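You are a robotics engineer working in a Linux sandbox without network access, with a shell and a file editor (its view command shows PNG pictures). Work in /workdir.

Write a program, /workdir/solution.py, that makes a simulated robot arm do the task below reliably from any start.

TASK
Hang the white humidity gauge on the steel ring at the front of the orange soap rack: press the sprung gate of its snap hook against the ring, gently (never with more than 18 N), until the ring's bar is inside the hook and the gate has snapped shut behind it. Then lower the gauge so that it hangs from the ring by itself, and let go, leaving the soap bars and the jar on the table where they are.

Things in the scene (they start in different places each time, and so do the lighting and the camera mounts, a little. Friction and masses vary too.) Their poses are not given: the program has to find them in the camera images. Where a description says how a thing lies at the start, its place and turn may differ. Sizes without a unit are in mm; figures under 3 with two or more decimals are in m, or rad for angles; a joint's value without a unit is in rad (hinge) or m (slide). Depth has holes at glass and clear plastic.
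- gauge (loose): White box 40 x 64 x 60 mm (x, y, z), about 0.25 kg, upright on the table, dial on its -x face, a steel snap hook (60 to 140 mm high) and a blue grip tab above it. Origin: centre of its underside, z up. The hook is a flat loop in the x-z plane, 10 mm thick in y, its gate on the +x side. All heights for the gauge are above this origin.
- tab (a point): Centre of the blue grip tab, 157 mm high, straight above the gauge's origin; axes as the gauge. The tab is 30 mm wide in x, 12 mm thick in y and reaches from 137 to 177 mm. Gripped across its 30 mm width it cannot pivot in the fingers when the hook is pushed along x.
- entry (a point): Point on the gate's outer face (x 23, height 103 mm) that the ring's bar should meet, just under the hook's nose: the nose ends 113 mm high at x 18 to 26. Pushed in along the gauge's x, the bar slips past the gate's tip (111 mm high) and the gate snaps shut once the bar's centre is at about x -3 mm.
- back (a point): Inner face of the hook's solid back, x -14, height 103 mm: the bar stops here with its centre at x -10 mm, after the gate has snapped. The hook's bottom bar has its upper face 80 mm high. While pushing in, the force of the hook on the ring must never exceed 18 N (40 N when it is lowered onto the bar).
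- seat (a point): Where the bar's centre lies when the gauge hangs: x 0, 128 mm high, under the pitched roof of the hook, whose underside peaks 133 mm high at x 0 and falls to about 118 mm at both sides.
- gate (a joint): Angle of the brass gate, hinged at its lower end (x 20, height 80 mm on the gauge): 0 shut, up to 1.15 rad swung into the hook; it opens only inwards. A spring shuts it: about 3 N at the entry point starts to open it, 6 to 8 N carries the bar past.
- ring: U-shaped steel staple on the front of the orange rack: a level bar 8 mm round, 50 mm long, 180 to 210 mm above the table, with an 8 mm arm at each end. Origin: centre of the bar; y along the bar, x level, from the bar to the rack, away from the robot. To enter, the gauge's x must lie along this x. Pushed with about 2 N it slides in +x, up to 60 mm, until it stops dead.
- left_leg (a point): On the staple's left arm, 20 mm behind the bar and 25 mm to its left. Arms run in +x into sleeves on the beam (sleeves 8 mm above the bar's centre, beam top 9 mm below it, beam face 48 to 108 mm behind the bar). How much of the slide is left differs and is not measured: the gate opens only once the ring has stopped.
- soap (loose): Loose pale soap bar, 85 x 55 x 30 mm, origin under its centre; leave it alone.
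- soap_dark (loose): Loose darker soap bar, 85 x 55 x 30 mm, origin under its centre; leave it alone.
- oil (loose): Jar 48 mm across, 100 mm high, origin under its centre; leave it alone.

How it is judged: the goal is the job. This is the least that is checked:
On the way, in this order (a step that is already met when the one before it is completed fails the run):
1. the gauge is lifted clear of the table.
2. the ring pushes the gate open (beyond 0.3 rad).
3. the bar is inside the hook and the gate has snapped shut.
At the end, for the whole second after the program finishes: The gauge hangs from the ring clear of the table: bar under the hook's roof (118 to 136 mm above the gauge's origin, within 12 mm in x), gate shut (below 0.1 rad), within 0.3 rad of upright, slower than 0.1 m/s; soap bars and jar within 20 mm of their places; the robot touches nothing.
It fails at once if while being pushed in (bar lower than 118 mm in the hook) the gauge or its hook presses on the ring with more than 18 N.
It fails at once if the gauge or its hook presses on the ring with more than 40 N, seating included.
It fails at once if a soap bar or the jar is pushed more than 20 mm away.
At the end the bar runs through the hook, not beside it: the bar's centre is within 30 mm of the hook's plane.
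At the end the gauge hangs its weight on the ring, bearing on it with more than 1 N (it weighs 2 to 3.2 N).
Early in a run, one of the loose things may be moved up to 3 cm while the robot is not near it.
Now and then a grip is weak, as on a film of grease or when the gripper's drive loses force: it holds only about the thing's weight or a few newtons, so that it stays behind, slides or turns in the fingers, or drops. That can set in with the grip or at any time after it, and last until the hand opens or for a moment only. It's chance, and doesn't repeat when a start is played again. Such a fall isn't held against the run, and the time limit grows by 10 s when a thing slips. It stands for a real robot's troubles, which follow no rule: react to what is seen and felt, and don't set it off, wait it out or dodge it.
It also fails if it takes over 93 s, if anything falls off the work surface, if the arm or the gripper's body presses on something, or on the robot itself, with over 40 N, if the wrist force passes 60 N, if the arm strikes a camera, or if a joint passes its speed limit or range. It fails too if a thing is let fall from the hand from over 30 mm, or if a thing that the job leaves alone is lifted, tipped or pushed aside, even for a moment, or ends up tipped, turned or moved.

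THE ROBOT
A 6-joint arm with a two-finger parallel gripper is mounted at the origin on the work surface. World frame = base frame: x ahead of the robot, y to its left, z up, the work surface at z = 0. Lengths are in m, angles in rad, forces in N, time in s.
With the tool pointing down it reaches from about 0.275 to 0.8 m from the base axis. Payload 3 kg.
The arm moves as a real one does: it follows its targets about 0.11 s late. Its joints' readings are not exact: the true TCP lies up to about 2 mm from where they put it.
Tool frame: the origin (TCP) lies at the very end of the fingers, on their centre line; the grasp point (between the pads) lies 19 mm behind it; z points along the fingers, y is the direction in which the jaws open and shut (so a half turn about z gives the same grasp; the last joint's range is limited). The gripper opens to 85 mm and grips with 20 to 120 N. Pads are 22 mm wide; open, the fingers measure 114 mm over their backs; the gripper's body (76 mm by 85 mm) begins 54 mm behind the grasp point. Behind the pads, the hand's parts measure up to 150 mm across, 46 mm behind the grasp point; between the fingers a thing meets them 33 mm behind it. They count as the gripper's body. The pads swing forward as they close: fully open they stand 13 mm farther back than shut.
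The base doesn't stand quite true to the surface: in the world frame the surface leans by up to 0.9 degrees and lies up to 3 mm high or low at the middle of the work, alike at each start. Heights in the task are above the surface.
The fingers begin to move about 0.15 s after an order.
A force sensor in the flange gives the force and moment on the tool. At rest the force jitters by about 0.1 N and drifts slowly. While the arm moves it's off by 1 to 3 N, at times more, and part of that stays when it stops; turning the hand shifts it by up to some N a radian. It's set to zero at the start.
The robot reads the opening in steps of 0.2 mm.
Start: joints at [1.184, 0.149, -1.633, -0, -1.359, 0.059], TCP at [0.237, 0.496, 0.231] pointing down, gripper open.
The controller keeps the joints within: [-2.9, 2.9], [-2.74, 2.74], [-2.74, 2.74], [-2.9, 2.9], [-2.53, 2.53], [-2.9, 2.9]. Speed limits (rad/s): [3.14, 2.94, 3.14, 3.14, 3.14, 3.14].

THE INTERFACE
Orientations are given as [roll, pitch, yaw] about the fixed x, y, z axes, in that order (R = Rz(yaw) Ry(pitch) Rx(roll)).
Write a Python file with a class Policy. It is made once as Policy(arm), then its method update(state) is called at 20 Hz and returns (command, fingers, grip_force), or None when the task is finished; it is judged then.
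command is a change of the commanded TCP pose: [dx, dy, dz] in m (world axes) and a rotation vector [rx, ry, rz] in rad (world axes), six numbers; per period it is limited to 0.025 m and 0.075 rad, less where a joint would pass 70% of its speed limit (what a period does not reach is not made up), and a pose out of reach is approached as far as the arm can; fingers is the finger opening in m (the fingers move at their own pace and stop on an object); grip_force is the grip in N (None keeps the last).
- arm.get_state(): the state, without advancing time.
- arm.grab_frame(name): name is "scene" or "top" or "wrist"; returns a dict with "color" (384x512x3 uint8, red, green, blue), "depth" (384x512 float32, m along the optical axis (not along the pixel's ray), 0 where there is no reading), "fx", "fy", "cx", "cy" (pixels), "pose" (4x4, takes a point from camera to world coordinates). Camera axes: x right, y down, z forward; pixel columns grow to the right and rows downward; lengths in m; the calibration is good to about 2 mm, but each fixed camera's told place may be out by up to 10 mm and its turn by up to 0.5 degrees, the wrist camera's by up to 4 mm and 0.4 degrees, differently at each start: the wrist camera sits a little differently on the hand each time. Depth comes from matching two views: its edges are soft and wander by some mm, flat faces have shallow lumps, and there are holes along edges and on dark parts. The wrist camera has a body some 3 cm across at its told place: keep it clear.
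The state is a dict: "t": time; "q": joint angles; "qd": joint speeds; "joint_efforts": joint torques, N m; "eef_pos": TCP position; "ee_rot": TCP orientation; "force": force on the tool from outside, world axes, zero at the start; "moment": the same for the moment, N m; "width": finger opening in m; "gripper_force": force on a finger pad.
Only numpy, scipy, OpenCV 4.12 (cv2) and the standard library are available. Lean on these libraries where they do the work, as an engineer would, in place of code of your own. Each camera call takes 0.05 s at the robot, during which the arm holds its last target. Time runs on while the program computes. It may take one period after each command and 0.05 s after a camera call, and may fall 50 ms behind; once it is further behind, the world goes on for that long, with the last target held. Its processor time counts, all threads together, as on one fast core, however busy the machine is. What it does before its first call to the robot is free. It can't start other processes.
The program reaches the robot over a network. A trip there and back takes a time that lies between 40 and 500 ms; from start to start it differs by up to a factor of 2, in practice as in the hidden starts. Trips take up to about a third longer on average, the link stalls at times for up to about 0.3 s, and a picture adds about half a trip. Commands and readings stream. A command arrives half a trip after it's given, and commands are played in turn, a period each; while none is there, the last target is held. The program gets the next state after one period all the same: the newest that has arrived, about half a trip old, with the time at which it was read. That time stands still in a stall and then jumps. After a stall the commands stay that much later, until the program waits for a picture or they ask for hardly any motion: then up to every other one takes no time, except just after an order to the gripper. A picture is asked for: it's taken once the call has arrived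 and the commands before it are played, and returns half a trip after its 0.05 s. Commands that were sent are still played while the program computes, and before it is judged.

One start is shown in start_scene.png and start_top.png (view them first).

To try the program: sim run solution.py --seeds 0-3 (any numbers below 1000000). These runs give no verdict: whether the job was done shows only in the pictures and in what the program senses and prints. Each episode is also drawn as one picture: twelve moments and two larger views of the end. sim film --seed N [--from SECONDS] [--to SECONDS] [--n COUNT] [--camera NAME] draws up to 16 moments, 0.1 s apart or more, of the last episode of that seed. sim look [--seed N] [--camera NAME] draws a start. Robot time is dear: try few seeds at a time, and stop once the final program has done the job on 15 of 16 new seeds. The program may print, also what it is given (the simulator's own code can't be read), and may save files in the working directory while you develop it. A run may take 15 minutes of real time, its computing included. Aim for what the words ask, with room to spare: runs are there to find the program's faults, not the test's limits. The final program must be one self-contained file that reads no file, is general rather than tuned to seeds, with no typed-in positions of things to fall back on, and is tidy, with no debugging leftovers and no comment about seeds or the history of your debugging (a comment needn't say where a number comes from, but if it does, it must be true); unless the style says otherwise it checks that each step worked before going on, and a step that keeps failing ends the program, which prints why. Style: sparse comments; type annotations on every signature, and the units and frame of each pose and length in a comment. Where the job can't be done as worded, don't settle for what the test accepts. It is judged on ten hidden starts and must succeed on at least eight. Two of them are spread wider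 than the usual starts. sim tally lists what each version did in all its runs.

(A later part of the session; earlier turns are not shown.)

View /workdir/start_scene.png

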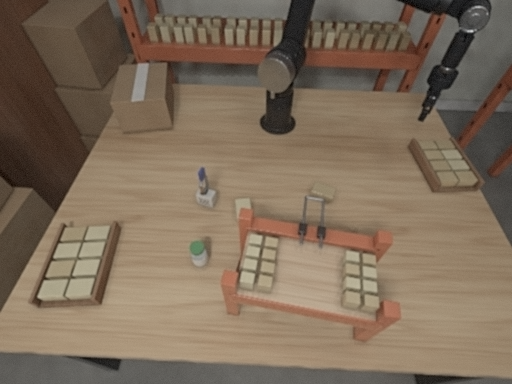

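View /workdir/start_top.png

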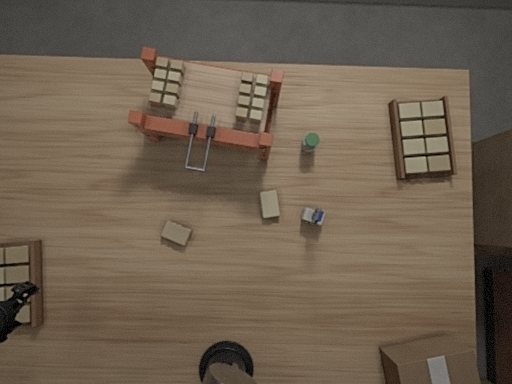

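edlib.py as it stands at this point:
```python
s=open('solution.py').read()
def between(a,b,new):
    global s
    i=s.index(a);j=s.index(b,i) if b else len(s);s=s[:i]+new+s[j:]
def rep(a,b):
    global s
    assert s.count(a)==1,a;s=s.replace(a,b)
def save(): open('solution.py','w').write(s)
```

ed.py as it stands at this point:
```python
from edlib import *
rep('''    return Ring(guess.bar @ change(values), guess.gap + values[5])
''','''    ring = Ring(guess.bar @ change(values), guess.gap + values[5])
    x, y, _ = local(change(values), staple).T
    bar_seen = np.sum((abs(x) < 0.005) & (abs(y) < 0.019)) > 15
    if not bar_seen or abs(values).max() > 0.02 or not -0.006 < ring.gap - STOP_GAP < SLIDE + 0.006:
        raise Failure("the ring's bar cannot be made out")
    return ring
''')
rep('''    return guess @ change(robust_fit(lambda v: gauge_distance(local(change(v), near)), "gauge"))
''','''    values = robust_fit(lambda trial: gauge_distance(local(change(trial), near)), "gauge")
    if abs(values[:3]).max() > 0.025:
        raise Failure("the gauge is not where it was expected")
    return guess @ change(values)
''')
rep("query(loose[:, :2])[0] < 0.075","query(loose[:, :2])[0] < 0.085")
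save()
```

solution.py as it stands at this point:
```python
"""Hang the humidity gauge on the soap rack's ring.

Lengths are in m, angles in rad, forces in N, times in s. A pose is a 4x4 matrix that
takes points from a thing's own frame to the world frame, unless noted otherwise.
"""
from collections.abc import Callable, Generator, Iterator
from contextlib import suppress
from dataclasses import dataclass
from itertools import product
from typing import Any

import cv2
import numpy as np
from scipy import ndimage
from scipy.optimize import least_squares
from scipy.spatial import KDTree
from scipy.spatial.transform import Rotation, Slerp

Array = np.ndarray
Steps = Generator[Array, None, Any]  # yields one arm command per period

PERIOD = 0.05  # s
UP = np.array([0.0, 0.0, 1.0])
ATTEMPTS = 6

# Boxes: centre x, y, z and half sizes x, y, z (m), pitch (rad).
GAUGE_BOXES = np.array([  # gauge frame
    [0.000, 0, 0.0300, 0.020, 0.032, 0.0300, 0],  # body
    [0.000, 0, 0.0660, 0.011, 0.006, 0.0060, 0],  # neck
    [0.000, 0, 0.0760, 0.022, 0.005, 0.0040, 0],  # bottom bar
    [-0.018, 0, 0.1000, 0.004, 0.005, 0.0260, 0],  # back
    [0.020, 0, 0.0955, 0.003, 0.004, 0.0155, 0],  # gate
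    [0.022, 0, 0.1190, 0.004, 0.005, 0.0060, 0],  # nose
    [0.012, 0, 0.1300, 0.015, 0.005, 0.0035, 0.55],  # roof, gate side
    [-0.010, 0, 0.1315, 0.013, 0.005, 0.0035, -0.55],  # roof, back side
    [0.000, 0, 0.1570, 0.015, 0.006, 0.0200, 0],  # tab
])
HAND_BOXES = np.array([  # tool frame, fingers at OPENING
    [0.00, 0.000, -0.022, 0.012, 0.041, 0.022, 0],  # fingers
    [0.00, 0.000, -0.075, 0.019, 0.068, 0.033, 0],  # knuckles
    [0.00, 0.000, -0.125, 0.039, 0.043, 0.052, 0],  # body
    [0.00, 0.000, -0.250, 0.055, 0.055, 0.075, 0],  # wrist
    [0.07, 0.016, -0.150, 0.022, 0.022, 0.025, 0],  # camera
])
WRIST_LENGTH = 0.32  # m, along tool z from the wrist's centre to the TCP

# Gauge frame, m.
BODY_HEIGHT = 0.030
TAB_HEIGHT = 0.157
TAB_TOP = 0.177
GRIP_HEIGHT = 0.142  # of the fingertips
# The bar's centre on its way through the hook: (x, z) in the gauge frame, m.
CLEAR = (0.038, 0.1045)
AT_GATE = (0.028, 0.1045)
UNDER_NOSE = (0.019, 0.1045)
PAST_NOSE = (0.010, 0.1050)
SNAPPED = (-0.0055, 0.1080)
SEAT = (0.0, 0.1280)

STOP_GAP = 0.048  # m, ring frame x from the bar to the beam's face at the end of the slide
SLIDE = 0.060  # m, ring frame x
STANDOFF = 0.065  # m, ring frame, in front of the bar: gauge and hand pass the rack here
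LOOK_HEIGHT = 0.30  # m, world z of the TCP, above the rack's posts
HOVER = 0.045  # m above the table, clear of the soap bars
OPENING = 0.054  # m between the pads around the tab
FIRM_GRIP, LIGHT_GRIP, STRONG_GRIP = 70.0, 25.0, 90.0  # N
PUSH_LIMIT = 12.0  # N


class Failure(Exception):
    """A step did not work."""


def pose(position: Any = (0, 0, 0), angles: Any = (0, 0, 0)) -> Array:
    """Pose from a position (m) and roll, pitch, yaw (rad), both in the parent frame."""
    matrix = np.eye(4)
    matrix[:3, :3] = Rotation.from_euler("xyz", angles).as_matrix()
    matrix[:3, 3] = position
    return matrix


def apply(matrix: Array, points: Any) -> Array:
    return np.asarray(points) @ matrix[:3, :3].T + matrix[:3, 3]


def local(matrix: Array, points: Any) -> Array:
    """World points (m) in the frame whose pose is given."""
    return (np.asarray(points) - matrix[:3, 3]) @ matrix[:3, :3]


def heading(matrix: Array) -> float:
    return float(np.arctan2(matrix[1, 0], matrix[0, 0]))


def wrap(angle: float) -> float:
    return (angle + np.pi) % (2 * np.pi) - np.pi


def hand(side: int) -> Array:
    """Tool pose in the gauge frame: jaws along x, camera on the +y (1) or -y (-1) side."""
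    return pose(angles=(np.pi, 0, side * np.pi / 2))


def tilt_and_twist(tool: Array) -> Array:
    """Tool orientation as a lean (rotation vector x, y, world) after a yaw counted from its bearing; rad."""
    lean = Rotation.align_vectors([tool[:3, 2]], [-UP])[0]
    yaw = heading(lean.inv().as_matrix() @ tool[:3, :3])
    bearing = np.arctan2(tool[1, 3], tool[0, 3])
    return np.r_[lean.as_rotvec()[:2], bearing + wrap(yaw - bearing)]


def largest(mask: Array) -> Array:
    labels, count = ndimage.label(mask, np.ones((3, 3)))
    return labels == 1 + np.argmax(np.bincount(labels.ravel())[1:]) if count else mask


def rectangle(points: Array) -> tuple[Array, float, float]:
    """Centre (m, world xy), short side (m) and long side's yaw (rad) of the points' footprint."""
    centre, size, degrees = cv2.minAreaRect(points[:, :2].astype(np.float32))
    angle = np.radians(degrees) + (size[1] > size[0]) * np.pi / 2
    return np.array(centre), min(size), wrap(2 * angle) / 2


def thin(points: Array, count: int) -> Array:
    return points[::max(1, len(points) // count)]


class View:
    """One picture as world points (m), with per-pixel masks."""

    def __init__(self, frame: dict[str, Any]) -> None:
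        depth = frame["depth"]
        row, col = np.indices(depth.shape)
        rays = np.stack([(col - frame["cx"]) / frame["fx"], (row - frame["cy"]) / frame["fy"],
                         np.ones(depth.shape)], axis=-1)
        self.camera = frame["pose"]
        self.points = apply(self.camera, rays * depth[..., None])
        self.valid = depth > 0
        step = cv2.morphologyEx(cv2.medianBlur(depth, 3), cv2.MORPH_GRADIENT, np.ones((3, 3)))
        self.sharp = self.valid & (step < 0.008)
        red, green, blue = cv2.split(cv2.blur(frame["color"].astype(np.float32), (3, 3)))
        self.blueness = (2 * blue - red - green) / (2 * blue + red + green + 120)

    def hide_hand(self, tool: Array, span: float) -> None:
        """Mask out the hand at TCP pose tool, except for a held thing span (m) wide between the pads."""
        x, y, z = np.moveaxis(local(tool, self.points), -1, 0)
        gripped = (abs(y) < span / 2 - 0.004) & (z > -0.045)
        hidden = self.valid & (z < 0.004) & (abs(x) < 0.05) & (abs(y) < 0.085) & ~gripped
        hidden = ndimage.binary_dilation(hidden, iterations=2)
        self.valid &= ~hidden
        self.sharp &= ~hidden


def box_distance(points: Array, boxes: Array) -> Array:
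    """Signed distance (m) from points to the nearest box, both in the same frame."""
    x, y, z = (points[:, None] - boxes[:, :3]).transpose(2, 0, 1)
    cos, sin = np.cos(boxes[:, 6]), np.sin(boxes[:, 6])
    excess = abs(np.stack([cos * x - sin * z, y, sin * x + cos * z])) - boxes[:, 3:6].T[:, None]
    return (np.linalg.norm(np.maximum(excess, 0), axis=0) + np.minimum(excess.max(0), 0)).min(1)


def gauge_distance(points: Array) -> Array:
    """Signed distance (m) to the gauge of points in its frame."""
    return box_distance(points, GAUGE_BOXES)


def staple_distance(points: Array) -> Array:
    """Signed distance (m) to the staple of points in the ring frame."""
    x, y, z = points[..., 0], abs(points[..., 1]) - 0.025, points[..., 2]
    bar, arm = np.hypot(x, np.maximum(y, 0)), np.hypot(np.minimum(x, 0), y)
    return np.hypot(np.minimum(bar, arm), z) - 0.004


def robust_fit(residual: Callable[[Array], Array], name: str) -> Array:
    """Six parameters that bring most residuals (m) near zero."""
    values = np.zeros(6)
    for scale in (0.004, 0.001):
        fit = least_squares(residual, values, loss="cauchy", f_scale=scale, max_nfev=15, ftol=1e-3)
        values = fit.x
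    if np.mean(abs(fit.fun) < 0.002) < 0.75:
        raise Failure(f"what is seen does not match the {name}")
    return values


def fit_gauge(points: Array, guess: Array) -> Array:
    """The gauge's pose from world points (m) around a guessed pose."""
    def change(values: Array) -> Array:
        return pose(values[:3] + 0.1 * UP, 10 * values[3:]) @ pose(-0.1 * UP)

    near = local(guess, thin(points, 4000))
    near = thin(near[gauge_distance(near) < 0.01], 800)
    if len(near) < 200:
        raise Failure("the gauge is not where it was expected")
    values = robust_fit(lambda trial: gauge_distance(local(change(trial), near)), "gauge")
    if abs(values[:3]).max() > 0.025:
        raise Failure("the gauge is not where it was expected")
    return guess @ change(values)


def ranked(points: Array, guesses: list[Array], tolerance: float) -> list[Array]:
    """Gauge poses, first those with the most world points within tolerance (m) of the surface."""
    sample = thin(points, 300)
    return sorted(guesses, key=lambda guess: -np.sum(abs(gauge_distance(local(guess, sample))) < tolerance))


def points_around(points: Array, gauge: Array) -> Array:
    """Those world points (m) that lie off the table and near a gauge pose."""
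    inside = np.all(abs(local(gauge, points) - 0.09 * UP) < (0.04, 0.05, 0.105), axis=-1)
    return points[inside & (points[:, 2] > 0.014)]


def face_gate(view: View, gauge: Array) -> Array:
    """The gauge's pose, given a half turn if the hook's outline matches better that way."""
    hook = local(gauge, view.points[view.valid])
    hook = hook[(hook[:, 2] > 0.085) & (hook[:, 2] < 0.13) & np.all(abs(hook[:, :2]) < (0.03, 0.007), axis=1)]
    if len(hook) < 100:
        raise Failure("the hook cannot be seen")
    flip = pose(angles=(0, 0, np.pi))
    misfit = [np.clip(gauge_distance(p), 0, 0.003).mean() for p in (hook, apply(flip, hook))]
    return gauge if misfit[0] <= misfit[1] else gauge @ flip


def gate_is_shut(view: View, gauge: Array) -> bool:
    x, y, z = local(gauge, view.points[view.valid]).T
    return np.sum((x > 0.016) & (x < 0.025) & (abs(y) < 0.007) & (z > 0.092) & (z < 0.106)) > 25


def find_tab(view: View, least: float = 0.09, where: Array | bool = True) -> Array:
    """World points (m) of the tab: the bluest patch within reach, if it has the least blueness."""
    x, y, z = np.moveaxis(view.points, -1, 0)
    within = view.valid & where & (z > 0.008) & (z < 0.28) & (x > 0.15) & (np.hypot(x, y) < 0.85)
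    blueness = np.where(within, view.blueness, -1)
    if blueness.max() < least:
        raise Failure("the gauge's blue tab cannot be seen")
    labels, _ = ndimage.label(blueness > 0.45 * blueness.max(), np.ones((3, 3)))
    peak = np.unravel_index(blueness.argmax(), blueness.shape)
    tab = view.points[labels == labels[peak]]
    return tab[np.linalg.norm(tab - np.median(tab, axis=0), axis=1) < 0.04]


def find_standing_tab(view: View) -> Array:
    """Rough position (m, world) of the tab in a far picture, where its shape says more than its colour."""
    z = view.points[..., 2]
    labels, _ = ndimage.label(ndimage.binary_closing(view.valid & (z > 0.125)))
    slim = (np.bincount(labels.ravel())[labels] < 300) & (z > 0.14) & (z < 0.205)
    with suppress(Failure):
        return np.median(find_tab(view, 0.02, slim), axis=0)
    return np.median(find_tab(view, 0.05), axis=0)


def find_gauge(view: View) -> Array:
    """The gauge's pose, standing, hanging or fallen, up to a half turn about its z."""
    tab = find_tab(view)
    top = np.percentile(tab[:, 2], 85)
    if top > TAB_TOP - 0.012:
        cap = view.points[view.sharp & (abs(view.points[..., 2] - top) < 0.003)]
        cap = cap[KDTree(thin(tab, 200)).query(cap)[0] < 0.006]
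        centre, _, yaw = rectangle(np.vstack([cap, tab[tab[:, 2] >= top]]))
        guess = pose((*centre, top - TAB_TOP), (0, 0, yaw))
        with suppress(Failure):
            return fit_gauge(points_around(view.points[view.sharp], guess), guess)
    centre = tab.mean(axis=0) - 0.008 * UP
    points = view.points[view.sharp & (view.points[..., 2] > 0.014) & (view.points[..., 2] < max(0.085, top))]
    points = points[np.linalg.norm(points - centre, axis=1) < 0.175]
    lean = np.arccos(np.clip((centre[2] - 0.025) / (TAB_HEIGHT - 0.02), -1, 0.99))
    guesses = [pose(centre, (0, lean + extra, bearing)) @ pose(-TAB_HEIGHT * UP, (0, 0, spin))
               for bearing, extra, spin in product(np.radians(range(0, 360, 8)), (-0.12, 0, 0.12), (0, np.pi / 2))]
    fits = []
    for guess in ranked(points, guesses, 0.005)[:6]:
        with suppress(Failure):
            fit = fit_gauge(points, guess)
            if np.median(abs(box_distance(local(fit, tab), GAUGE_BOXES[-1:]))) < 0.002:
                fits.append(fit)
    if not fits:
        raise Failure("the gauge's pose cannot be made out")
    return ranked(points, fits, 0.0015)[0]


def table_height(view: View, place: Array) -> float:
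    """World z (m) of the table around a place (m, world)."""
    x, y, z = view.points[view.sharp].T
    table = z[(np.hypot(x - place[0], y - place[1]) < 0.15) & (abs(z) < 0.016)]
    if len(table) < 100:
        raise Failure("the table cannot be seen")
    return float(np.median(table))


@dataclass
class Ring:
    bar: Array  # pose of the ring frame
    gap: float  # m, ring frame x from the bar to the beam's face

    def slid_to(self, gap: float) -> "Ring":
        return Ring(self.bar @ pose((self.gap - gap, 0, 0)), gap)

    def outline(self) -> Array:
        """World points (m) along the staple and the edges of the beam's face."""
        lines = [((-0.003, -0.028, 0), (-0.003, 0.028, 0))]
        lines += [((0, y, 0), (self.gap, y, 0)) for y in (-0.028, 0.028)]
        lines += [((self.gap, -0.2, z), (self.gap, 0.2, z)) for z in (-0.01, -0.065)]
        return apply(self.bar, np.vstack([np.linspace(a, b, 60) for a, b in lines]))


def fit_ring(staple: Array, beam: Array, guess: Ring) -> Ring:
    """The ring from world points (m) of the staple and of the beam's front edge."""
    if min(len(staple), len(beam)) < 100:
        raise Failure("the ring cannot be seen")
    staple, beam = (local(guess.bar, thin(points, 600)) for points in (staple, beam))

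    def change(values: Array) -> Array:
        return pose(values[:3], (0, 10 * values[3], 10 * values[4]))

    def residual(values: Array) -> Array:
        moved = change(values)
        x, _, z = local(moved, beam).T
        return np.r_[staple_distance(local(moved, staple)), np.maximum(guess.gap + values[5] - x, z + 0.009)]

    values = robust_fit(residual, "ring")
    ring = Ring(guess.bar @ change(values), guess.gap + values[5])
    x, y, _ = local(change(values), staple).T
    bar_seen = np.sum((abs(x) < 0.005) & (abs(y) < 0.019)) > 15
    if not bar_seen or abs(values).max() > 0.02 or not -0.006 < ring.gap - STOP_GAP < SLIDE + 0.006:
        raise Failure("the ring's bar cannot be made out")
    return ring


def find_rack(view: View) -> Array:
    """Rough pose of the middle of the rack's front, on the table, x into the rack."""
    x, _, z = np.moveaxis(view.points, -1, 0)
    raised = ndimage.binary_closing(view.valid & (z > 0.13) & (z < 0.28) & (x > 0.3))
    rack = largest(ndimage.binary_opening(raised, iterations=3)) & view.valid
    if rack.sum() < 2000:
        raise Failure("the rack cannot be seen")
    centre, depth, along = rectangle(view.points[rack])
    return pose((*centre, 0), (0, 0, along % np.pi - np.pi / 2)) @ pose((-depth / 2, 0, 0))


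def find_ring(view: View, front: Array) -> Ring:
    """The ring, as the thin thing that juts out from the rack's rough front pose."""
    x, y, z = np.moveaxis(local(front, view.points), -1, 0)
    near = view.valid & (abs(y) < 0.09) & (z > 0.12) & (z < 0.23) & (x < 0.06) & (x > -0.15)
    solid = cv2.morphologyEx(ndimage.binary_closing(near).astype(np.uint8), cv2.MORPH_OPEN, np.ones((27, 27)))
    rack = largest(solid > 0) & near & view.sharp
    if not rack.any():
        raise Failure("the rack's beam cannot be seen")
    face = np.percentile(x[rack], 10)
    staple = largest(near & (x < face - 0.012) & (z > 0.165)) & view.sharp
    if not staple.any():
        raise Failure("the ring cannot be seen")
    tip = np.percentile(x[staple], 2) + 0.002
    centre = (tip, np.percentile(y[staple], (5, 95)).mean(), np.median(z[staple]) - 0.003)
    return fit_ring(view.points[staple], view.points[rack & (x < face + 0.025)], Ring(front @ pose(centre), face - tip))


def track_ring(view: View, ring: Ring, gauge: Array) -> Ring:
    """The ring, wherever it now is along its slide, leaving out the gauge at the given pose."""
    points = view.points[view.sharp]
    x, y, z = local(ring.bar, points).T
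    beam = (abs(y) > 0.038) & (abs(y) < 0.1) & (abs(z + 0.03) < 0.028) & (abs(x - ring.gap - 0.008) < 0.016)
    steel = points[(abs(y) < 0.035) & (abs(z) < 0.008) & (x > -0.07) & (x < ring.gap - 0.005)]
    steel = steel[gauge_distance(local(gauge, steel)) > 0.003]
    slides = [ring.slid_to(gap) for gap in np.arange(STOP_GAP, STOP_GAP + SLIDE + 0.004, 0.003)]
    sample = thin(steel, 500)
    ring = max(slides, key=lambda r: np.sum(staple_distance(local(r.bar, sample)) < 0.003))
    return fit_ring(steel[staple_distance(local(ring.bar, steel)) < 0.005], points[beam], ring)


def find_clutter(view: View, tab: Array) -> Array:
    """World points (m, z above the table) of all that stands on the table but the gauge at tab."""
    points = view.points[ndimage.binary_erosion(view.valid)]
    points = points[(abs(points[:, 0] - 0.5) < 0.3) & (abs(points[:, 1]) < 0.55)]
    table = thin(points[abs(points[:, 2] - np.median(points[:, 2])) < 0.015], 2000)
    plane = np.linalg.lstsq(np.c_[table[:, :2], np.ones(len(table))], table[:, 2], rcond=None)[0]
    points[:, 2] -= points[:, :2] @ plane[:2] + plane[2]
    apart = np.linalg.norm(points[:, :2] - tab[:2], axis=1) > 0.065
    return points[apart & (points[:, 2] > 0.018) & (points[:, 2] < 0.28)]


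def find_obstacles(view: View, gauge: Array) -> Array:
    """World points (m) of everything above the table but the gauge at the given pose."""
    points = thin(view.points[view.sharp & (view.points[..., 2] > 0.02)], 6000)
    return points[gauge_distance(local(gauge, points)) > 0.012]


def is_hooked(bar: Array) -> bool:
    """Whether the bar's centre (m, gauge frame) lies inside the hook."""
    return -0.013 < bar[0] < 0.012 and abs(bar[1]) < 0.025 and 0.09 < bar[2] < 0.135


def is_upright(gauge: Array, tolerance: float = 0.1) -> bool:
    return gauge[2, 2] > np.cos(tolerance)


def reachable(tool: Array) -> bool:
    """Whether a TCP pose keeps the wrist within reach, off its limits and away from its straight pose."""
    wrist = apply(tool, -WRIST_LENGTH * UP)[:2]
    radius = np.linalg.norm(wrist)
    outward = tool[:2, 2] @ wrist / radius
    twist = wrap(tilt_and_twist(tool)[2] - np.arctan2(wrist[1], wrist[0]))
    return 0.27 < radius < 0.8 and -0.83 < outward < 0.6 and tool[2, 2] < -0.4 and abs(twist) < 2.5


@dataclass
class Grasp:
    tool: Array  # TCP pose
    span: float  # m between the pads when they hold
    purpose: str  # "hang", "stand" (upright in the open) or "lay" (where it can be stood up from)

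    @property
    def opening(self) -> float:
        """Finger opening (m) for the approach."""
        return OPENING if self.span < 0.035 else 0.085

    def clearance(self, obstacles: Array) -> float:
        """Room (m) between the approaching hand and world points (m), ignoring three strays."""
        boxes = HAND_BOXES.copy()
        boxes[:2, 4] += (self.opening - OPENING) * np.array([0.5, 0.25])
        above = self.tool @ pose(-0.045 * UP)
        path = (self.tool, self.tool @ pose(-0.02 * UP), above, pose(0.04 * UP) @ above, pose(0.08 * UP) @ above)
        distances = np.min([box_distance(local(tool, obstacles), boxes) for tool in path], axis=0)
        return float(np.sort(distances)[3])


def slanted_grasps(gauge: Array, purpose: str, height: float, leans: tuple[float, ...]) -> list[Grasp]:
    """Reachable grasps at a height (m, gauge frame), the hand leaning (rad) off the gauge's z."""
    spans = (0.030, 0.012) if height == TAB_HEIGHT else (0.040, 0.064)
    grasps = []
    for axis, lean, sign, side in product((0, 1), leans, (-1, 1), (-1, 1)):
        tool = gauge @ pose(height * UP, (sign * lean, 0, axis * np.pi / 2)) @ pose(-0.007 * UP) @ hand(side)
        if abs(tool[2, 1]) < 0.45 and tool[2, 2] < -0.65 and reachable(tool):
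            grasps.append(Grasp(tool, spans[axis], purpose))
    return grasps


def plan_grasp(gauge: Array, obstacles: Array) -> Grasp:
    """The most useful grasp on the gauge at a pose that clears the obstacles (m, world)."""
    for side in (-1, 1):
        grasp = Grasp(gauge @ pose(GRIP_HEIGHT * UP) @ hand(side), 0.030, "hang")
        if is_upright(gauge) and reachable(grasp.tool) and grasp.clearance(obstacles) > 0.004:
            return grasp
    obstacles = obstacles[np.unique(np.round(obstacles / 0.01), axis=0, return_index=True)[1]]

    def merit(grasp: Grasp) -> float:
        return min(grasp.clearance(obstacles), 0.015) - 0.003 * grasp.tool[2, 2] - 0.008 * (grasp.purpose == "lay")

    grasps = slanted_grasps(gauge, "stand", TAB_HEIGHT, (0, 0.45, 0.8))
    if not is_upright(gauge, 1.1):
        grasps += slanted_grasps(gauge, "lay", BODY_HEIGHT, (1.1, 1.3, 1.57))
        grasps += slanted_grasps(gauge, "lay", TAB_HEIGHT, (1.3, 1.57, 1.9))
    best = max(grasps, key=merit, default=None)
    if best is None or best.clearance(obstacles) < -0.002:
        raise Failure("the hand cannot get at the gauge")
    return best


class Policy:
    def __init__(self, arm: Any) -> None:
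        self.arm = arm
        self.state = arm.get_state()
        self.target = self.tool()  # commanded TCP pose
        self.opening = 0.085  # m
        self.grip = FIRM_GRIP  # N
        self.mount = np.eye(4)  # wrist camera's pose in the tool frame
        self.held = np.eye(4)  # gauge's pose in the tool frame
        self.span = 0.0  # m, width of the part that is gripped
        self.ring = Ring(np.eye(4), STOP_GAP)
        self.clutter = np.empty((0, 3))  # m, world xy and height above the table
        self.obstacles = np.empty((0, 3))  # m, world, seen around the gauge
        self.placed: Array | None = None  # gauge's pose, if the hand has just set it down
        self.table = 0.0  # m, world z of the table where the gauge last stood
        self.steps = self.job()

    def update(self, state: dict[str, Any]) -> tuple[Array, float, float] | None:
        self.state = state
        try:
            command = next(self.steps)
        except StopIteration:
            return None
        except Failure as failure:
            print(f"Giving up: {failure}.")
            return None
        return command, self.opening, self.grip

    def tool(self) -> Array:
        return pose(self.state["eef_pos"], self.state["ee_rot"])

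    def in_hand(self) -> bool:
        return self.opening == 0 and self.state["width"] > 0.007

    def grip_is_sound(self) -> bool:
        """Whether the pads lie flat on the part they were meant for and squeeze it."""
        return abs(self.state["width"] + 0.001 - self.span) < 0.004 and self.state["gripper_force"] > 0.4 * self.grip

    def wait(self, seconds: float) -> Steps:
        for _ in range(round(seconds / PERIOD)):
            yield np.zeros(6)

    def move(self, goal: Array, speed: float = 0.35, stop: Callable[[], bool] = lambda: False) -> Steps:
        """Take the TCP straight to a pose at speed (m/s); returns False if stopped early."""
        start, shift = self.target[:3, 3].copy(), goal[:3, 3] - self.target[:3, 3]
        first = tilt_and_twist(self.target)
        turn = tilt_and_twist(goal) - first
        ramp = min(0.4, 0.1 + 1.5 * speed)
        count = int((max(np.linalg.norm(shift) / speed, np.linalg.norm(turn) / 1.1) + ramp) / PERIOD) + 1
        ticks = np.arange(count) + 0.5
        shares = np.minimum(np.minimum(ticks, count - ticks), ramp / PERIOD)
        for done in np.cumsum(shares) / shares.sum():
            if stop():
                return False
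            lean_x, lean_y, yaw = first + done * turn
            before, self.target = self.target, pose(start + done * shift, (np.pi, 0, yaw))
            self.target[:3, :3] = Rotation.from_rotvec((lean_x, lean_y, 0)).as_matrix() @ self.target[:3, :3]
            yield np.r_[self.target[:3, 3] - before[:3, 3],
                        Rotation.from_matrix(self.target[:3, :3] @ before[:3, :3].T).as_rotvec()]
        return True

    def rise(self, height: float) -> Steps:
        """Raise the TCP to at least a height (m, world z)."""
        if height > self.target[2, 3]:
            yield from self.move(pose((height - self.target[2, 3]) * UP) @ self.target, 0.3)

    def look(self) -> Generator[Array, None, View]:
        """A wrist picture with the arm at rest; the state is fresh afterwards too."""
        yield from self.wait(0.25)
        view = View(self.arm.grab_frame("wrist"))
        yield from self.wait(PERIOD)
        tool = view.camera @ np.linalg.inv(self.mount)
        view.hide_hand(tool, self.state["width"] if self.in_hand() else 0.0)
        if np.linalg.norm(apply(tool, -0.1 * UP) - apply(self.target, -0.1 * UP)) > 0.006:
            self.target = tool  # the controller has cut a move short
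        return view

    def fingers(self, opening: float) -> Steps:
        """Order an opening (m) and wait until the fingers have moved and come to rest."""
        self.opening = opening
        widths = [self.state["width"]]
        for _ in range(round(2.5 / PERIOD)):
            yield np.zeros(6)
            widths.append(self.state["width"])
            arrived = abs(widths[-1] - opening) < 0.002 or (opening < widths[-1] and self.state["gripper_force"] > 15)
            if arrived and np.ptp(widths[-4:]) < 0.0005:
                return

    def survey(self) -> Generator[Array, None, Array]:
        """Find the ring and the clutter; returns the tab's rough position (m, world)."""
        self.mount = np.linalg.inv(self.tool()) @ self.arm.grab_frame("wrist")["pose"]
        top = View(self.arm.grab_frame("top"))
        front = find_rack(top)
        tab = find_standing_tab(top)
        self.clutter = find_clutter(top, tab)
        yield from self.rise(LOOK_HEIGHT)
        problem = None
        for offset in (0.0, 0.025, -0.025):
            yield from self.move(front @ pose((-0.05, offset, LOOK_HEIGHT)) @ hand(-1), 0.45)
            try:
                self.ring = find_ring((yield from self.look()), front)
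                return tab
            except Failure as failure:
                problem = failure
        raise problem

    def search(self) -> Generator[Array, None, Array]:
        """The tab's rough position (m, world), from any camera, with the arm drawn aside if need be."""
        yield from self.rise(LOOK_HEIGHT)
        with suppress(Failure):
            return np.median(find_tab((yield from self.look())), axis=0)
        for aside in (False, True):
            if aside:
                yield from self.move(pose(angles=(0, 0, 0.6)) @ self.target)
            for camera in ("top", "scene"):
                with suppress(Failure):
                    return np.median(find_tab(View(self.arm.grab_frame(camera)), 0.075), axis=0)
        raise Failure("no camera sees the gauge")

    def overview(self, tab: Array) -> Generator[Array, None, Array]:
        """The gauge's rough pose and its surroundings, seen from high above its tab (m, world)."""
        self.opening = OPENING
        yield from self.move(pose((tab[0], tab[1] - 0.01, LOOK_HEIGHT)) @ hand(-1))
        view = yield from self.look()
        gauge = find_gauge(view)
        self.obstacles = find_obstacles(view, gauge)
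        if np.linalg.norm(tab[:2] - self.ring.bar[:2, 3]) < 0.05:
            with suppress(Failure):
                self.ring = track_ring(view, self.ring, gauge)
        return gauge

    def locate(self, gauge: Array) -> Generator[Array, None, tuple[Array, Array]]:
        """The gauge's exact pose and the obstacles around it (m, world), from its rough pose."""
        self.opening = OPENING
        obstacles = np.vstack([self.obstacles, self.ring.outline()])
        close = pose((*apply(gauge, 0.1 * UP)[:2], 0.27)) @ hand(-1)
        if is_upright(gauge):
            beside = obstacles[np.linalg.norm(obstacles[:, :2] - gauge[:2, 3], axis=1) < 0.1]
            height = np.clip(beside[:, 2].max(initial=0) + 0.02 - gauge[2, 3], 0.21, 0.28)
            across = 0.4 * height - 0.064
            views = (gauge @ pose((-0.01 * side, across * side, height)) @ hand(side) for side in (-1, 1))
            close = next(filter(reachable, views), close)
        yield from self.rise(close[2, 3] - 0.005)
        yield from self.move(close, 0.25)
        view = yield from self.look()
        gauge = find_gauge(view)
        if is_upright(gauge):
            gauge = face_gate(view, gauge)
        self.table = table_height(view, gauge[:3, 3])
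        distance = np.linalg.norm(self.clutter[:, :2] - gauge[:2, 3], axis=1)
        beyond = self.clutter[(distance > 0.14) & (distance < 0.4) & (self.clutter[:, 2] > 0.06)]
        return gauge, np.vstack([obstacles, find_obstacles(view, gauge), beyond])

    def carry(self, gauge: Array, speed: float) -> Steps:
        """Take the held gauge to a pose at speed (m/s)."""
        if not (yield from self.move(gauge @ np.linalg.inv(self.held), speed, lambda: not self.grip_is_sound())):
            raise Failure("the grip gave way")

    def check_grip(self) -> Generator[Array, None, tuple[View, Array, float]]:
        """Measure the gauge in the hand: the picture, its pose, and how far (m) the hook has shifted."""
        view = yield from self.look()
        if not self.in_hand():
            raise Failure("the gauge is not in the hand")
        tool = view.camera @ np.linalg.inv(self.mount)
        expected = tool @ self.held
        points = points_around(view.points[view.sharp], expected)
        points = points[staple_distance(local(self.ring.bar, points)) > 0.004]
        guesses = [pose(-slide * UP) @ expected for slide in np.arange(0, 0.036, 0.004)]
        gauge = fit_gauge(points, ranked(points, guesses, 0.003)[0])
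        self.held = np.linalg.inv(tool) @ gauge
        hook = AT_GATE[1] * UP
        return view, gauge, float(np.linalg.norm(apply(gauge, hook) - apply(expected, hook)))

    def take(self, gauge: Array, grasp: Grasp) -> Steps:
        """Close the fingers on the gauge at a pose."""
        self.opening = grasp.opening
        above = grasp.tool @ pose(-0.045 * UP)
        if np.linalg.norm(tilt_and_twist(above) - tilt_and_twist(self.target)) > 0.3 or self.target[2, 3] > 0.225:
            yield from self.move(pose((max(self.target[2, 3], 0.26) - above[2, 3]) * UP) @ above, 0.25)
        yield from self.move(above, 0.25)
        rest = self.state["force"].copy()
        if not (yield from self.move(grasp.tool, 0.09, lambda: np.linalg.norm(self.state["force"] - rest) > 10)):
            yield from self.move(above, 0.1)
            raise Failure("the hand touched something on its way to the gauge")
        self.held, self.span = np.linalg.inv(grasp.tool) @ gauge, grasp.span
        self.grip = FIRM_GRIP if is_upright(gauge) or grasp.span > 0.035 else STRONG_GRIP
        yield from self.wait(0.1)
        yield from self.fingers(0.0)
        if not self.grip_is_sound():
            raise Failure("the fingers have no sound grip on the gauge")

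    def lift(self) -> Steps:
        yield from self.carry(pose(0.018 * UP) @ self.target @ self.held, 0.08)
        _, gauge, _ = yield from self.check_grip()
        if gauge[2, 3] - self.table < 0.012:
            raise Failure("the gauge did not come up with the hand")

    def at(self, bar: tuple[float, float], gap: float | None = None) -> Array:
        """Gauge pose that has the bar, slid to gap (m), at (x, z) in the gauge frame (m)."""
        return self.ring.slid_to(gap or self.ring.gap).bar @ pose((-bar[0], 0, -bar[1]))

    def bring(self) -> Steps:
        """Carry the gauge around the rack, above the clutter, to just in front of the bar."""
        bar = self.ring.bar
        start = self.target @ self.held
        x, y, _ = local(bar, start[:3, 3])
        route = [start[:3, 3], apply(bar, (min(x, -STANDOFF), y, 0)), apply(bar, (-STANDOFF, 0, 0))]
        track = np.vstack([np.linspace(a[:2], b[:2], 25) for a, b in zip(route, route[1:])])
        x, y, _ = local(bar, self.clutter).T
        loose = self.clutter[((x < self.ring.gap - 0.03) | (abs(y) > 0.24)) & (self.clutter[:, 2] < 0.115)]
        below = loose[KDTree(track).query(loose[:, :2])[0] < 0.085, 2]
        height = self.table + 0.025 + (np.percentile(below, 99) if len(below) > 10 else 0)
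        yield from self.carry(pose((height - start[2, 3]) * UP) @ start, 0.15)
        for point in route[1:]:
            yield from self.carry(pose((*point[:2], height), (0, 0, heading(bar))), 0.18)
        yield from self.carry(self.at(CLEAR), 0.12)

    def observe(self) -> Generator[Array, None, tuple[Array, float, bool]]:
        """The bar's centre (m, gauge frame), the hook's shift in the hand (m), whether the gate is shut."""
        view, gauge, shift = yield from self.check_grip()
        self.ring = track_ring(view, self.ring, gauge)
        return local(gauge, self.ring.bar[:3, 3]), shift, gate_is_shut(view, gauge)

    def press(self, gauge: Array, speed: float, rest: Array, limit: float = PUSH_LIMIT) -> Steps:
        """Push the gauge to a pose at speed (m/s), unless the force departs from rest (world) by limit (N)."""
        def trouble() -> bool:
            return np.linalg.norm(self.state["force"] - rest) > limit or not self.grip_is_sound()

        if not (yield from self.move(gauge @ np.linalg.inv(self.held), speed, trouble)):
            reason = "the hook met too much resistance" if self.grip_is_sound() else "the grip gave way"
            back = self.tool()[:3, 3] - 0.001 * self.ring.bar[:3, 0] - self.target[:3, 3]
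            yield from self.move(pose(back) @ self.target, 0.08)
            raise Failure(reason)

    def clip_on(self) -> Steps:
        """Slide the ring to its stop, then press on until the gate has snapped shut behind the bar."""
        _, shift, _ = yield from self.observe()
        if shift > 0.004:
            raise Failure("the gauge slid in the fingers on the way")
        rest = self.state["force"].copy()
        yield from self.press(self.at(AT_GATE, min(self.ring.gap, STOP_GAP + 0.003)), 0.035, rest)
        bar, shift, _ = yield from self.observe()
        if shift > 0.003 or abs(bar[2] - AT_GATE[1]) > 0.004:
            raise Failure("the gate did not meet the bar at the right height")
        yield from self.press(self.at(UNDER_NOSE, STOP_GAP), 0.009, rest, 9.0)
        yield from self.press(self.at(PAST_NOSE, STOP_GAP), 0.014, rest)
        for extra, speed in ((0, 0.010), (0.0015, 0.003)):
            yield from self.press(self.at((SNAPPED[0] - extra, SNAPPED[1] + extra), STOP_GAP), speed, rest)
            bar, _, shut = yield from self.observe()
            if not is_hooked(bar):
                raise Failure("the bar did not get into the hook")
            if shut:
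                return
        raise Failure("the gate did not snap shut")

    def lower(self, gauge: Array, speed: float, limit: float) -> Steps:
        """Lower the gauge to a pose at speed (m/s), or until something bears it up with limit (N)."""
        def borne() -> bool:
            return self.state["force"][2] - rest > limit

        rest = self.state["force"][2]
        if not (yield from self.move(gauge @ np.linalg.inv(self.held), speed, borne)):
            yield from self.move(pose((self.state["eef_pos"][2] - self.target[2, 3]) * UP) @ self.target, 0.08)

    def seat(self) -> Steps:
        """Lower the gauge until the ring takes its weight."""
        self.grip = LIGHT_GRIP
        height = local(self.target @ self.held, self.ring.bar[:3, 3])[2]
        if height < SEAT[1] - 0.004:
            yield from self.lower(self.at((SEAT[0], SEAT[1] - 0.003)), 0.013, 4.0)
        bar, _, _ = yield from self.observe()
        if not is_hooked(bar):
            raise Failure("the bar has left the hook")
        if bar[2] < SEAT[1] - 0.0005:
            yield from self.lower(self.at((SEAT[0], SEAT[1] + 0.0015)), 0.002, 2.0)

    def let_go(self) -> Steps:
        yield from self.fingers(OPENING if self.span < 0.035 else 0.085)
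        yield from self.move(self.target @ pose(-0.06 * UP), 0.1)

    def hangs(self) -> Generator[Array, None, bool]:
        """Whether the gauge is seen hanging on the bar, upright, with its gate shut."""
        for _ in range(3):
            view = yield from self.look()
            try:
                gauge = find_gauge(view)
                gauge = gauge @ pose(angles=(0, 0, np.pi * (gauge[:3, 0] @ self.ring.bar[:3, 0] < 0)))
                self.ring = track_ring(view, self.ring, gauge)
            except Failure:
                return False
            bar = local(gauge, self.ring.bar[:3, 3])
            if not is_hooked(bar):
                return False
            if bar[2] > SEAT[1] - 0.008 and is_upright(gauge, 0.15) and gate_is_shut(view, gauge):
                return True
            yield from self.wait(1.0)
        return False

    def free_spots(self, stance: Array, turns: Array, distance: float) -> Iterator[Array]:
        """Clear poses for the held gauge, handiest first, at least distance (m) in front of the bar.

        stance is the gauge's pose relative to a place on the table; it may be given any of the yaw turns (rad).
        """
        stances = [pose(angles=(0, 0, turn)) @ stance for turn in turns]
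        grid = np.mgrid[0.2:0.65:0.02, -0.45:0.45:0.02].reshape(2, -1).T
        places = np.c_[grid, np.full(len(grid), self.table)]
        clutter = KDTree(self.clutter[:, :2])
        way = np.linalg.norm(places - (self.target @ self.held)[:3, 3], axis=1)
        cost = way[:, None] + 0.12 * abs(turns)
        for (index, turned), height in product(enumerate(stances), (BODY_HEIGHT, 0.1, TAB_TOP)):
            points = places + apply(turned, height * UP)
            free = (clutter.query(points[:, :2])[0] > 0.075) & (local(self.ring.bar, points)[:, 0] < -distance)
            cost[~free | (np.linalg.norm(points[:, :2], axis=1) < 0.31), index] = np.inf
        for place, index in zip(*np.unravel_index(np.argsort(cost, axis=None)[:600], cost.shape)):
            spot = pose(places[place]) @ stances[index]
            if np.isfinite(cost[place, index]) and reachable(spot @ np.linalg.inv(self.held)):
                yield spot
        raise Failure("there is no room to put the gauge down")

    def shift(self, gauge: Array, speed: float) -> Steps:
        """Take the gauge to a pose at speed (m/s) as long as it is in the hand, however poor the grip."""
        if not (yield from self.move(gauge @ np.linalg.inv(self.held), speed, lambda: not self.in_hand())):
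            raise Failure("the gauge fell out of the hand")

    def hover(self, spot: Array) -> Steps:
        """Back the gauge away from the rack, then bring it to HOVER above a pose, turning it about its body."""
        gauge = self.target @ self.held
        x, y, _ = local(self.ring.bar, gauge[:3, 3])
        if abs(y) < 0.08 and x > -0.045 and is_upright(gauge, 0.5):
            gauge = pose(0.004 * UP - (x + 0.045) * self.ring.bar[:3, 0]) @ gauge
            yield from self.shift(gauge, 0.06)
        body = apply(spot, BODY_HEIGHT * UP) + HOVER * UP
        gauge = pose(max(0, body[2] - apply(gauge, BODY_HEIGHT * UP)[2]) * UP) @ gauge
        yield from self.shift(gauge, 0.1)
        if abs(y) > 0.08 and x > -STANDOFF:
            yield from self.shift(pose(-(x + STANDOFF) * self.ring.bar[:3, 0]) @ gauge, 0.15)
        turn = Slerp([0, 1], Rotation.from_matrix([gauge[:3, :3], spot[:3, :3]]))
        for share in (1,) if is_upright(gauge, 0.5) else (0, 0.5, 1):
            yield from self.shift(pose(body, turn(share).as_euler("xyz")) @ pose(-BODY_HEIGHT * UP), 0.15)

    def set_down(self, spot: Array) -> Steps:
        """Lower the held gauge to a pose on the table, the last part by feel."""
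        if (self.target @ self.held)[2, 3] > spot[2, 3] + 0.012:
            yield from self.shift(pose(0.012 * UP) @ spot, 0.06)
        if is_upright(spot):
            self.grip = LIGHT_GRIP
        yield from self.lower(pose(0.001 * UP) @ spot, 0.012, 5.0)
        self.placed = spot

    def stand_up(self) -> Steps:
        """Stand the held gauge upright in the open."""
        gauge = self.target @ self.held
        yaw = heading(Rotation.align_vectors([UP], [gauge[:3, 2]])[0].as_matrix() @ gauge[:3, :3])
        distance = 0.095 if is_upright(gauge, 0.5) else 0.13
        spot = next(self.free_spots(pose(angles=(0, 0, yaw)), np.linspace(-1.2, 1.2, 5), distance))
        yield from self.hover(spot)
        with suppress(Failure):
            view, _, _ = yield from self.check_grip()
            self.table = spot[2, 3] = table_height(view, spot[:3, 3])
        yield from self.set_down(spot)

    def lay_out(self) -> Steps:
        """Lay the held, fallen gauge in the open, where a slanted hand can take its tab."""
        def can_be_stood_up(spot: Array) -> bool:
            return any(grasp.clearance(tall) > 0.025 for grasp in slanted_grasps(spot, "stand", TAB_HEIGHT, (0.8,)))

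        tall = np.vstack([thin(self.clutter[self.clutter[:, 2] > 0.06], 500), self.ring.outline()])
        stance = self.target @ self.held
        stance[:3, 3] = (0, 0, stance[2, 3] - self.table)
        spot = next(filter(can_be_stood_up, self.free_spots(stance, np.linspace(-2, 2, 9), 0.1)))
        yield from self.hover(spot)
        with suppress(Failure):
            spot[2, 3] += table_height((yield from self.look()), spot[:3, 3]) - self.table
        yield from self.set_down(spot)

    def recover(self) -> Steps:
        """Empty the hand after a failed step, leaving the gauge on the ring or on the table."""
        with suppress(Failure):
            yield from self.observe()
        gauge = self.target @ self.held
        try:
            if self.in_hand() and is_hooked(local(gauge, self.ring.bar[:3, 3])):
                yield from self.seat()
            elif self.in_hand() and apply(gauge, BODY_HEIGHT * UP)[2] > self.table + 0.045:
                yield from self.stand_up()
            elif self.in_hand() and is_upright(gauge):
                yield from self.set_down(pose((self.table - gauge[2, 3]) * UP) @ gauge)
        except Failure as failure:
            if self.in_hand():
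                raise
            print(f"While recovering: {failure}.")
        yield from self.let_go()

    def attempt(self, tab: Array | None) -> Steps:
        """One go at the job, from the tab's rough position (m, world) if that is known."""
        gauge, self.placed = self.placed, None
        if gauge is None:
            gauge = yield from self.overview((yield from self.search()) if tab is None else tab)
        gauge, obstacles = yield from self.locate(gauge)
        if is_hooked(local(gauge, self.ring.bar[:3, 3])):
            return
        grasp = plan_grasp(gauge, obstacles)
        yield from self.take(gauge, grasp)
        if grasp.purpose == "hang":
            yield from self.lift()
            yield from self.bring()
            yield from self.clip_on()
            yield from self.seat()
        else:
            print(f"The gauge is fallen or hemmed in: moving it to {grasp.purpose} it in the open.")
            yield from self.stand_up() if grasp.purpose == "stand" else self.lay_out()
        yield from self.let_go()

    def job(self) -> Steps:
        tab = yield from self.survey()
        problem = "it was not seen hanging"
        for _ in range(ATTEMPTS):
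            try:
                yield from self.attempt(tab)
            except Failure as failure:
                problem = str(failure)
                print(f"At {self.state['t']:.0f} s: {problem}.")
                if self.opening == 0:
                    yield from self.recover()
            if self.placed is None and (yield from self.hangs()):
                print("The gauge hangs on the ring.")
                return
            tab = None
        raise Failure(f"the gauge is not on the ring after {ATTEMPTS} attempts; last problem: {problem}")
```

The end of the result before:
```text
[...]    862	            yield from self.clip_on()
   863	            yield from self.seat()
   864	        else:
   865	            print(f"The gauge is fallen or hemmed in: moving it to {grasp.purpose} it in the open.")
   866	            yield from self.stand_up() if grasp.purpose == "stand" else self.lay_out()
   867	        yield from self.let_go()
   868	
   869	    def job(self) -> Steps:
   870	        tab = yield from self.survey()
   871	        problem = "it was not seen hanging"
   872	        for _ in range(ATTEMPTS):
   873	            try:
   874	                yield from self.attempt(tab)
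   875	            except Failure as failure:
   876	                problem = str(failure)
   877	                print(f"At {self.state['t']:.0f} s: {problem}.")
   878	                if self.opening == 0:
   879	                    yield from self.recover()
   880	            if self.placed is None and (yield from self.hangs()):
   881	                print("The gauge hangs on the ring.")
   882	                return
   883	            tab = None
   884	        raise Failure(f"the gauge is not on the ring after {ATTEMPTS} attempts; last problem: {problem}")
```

```bash
cd /workdir; cat > ed.py <<'E'
from edlib import *
rep("CLEAR = (0.038","CLEAR = (0.040")
rep("UNDER_NOSE = (0.019, 0.1045)","UNDER_NOSE = (0.023, 0.1045)")
rep("self.at(UNDER_NOSE, STOP_GAP), 0.009, rest, 9.0)","self.at(UNDER_NOSE, STOP_GAP), 0.0045, rest, 7.0)")
rep('''    """The ring from world points (m) of the staple and of the beam's front edge."""
    if min(len(staple), len(beam)) < 100:
        raise Failure("the ring cannot be seen")
''','''    """The ring from world points (m) of the staple and the beam's front edge; an unseen beam stays as guessed."""
    if len(staple) < 100:
        raise Failure("the ring cannot be seen")
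    if len(beam) < 100:
        beam = np.empty((0, 3))
''')
rep('''        return np.r_[staple_distance(local(moved, staple)), np.maximum(guess.gap + values[5] - x, z + 0.009)]
''','''        off_beam = np.maximum(guess.gap + values[5] - x, z + 0.009)
        return np.r_[staple_distance(local(moved, staple)), off_beam, values[0] + values[5]]
''')
rep('''    return tab[np.linalg.norm(tab - np.median(tab, axis=0), axis=1) < 0.04]
''','''    distance = np.linalg.norm(tab - np.median(tab, axis=0), axis=1)
    return tab[distance < distance.min() + 0.04]
''')
rep('''        route = [start''','''        if x > 0 and abs(y) > RACK_HALF_WIDTH:
            y = np.sign(y) * max(abs(y), RACK_HALF_WIDTH + 0.08)
        route = [start''')
rep("(abs(y) > 0.24))","(abs(y) > RACK_HALF_WIDTH + 0.04))")
rep("""        lines += [((self.gap, -0.2, z), (self.gap, 0.2, z)) for z in (-0.01, -0.065)]""","""        lines += [((self.gap, -RACK_HALF_WIDTH, z), (self.gap, RACK_HALF_WIDTH, z)) for z in (-0.01, -0.065)]""")
rep("STANDOFF = 0.065","RACK_HALF_WIDTH = 0.2  # m, ring frame y\nSTANDOFF = 0.065")
rep("self.table + 0.025 + (np.percentile(below, 99) if len(below) > 10 else 0)","self.table + max(HOVER, np.percentile(below, 99) + 0.025 if len(below) > 10 else 0)")
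between("        height = local(self.target @ self.held, self.ring.bar","    def let_go",'''        bar = local(self.target @ self.held, self.ring.bar[:3, 3])
        for _ in range(3):
            if bar[2] < SEAT[1] - 0.005:
                yield from self.lower(self.at((SEAT[0], SEAT[1] - 0.003)), 0.013, 4.0)
            bar, _, _ = yield from self.observe()
            if not is_hooked(bar):
                raise Failure("the bar has left the hook")
            if bar[2] >= SEAT[1] - 0.005:
                break
        else:
            raise Failure("the hook does not come down onto the bar")
        if bar[2] < SEAT[1] - 0.0005:
            yield from self.lower(self.at((SEAT[0], SEAT[1] + 0.002)), 0.002, 2.3)

''')
rep('''        gauge = pose(max(0, body[2]''','''        if gauge[2, 3] > self.table + 0.11:  # it is being carried over something tall
            body[2] = gauge[2, 3] + BODY_HEIGHT
        gauge = pose(max(0, body[2]''')
between("        if (self.target @ self.held)[2, 3] > spot[2, 3] + 0.012","        yield from self.lower(pose(0.001",'''        if is_upright(spot):
            self.grip = LIGHT_GRIP
        if (self.target @ self.held)[2, 3] > spot[2, 3] + 0.01:
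            yield from self.lower(pose(0.01 * UP) @ spot, 0.05, 8.0)
''')
between("            elif self.in_hand() and apply(gauge, BODY","        except Failure as failure:\n            if self.in",'''            elif self.in_hand() and np.linalg.norm(gauge[:2, 3] - self.taken[:2, 3]) < 0.01:
                yield from self.set_down(self.taken)
            elif self.in_hand():
                yield from self.stand_up()
''')
rep("self.held, self.span = np.linalg.inv(grasp.tool) @ gauge, grasp.span","self.taken, self.held, self.span = gauge, np.linalg.inv(grasp.tool) @ gauge, grasp.span")
rep("        self.span = 0.0 ","        self.taken = np.eye(4)  # gauge's pose when it was last gripped\n        self.span = 0.0 ")
rep("< 0.05:\n            with suppress","< 0.07:\n            with suppress")
save()
E
python3 ed.py
(cat solution.py devtail.py fault2.py; echo "X=-.1;ANG=(.8,0,.3)") > dev2.py; sim run dev2.py --seeds 18;(cat solution.py devtail.py fault2.py; echo "X=-.06;ANG=(0,-.65,0)") > dev1.py;  sim run dev1.py --seeds 20
```

```text
seed 18: ran (81.26 s, 0.8 s of it while the program computed)
  peaks (forces smoothed over 0.04 s; joint_speed as a share of its limit): {'wrist_N': 16.45, 'joint_speed': 0.46}
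  printed:
     gauge [ 0.365 -0.335  0.007] z [0.015 0.006 1.   ] x [ 0.999 -0.037 -0.015] grasp [-0.006  0.015 -1.608] 0.03 hang 0.216
    At 22 s: FAULT.
     gauge [0.512 0.19  0.032] z [ 0.149 -0.989  0.006] x [ 0.989  0.149 -0.011] grasp [-0.333 -0.04  -1.42 ] 0.03 lay 0.01
    The gauge is fallen or hemmed in: moving it to lay it in the open.
     gauge [0.337 0.11  0.034] z [ 0.151 -0.989  0.006] x [ 0.989  0.151 -0.004] grasp [ 0.755  0.118 -1.421] 0.03 stand 0.04
    The gauge is fallen or hemmed in: moving it to stand it in the open.
     gauge [0.323 0.111 0.002] z [0.01  0.009 1.   ] x [ 0.989  0.147 -0.011] grasp [-0.009  0.01  -1.423] 0.03 hang 0.114
     t66.0 bar [ 40.5   0.  104.7] shift 0.2 gate 152 gap 52.9
     t67.3 bar [ 26.8  -0.1 104.5] shift 0.2 gate 165 gap 52.3
     t72.5 bar [ -6.   -0.2 107.6] shift 0.2 gate 164 gap 48.5
     t74.7 bar [ -0.5   0.  125. ] shift 0.1 gate 141 gap 48.3
     final bar [ -0.1  -0.4 128.6] tilt 0.010 gate 89
    The gauge hangs on the ring.
     saved d/r_4494356.pk {'push': 7.5, 'seat': 8.9}
seed 18 drawn, picture: /workdir/pics/film_30_18.png
1 run
seed 20: ran (99.2 s, 1.22 s of it while the program computed)
  peaks (forces smoothed over 0.04 s; joint_speed as a share of its limit): {'wrist_N': 20.07, 'joint_speed': 0.54}
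  printed:
     gauge [ 0.51  -0.346  0.005] z [0.015 0.004 1.   ] x [ 0.976  0.219 -0.016] grasp [-0.004  0.015 -1.35 ] 0.03 hang 0.142
    At 20 s: FAULT.
     gauge [0.469 0.115 0.021] z [-0.996 -0.083  0.035] x [-0.034 -0.009 -0.999] grasp [-0.009  0.033  0.083] 0.012 lay 0.051
    The gauge is fallen or hemmed in: moving it to lay it in the open.
    At 34 s: the gauge fell out of the hand.
     gauge [0.468 0.118 0.021] z [-0.995 -0.098  0.032] x [-0.032 -0.001 -0.999] grasp [-0.001  0.031  0.098] 0.012 lay 0.053
    The gauge is fallen or hemmed in: moving it to lay it in the open.
     gauge [0.463 0.111 0.022] z [-0.461 -0.887  0.035] x [-0.02  -0.029 -0.999] grasp [ 0.654 -0.337 -2.052] 0.012 stand 0.019
    The gauge is fallen or hemmed in: moving it to stand it in the open.
     gauge [0.417 0.051 0.002] z [0.011 0.001 1.   ] x [ 0.429  0.904 -0.006] grasp [-0.001  0.011 -0.443] 0.03 hang 0.084
     t83.2 bar [ 41.7  -0.8 105.6] shift 0.2 gate 172 gap 84.6
     t85.4 bar [ 26.5  -0.2 104.2] shift 0.5 gate 171 gap 51.7
     t90.5 bar [ -5.7  -0.2 107.4] shift 0.4 gate 165 gap 48.2
     saved d/r_4602145.pk {'push': 8.7, 'seat': 0.5}
     t92.7 bar [ -0.3   0.2 125.2] shift 0.4 gate 147 gap 48.0
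     final bar [ -0.6  -0.9 128.5] tilt 0.023 gate 80
    The gauge hangs on the ring.
     saved d/r_4602145.pk {'push': 8.7, 'seat': 8.1}
seed 20 drawn, picture: /workdir/pics/film_31_20.png
1 run
```

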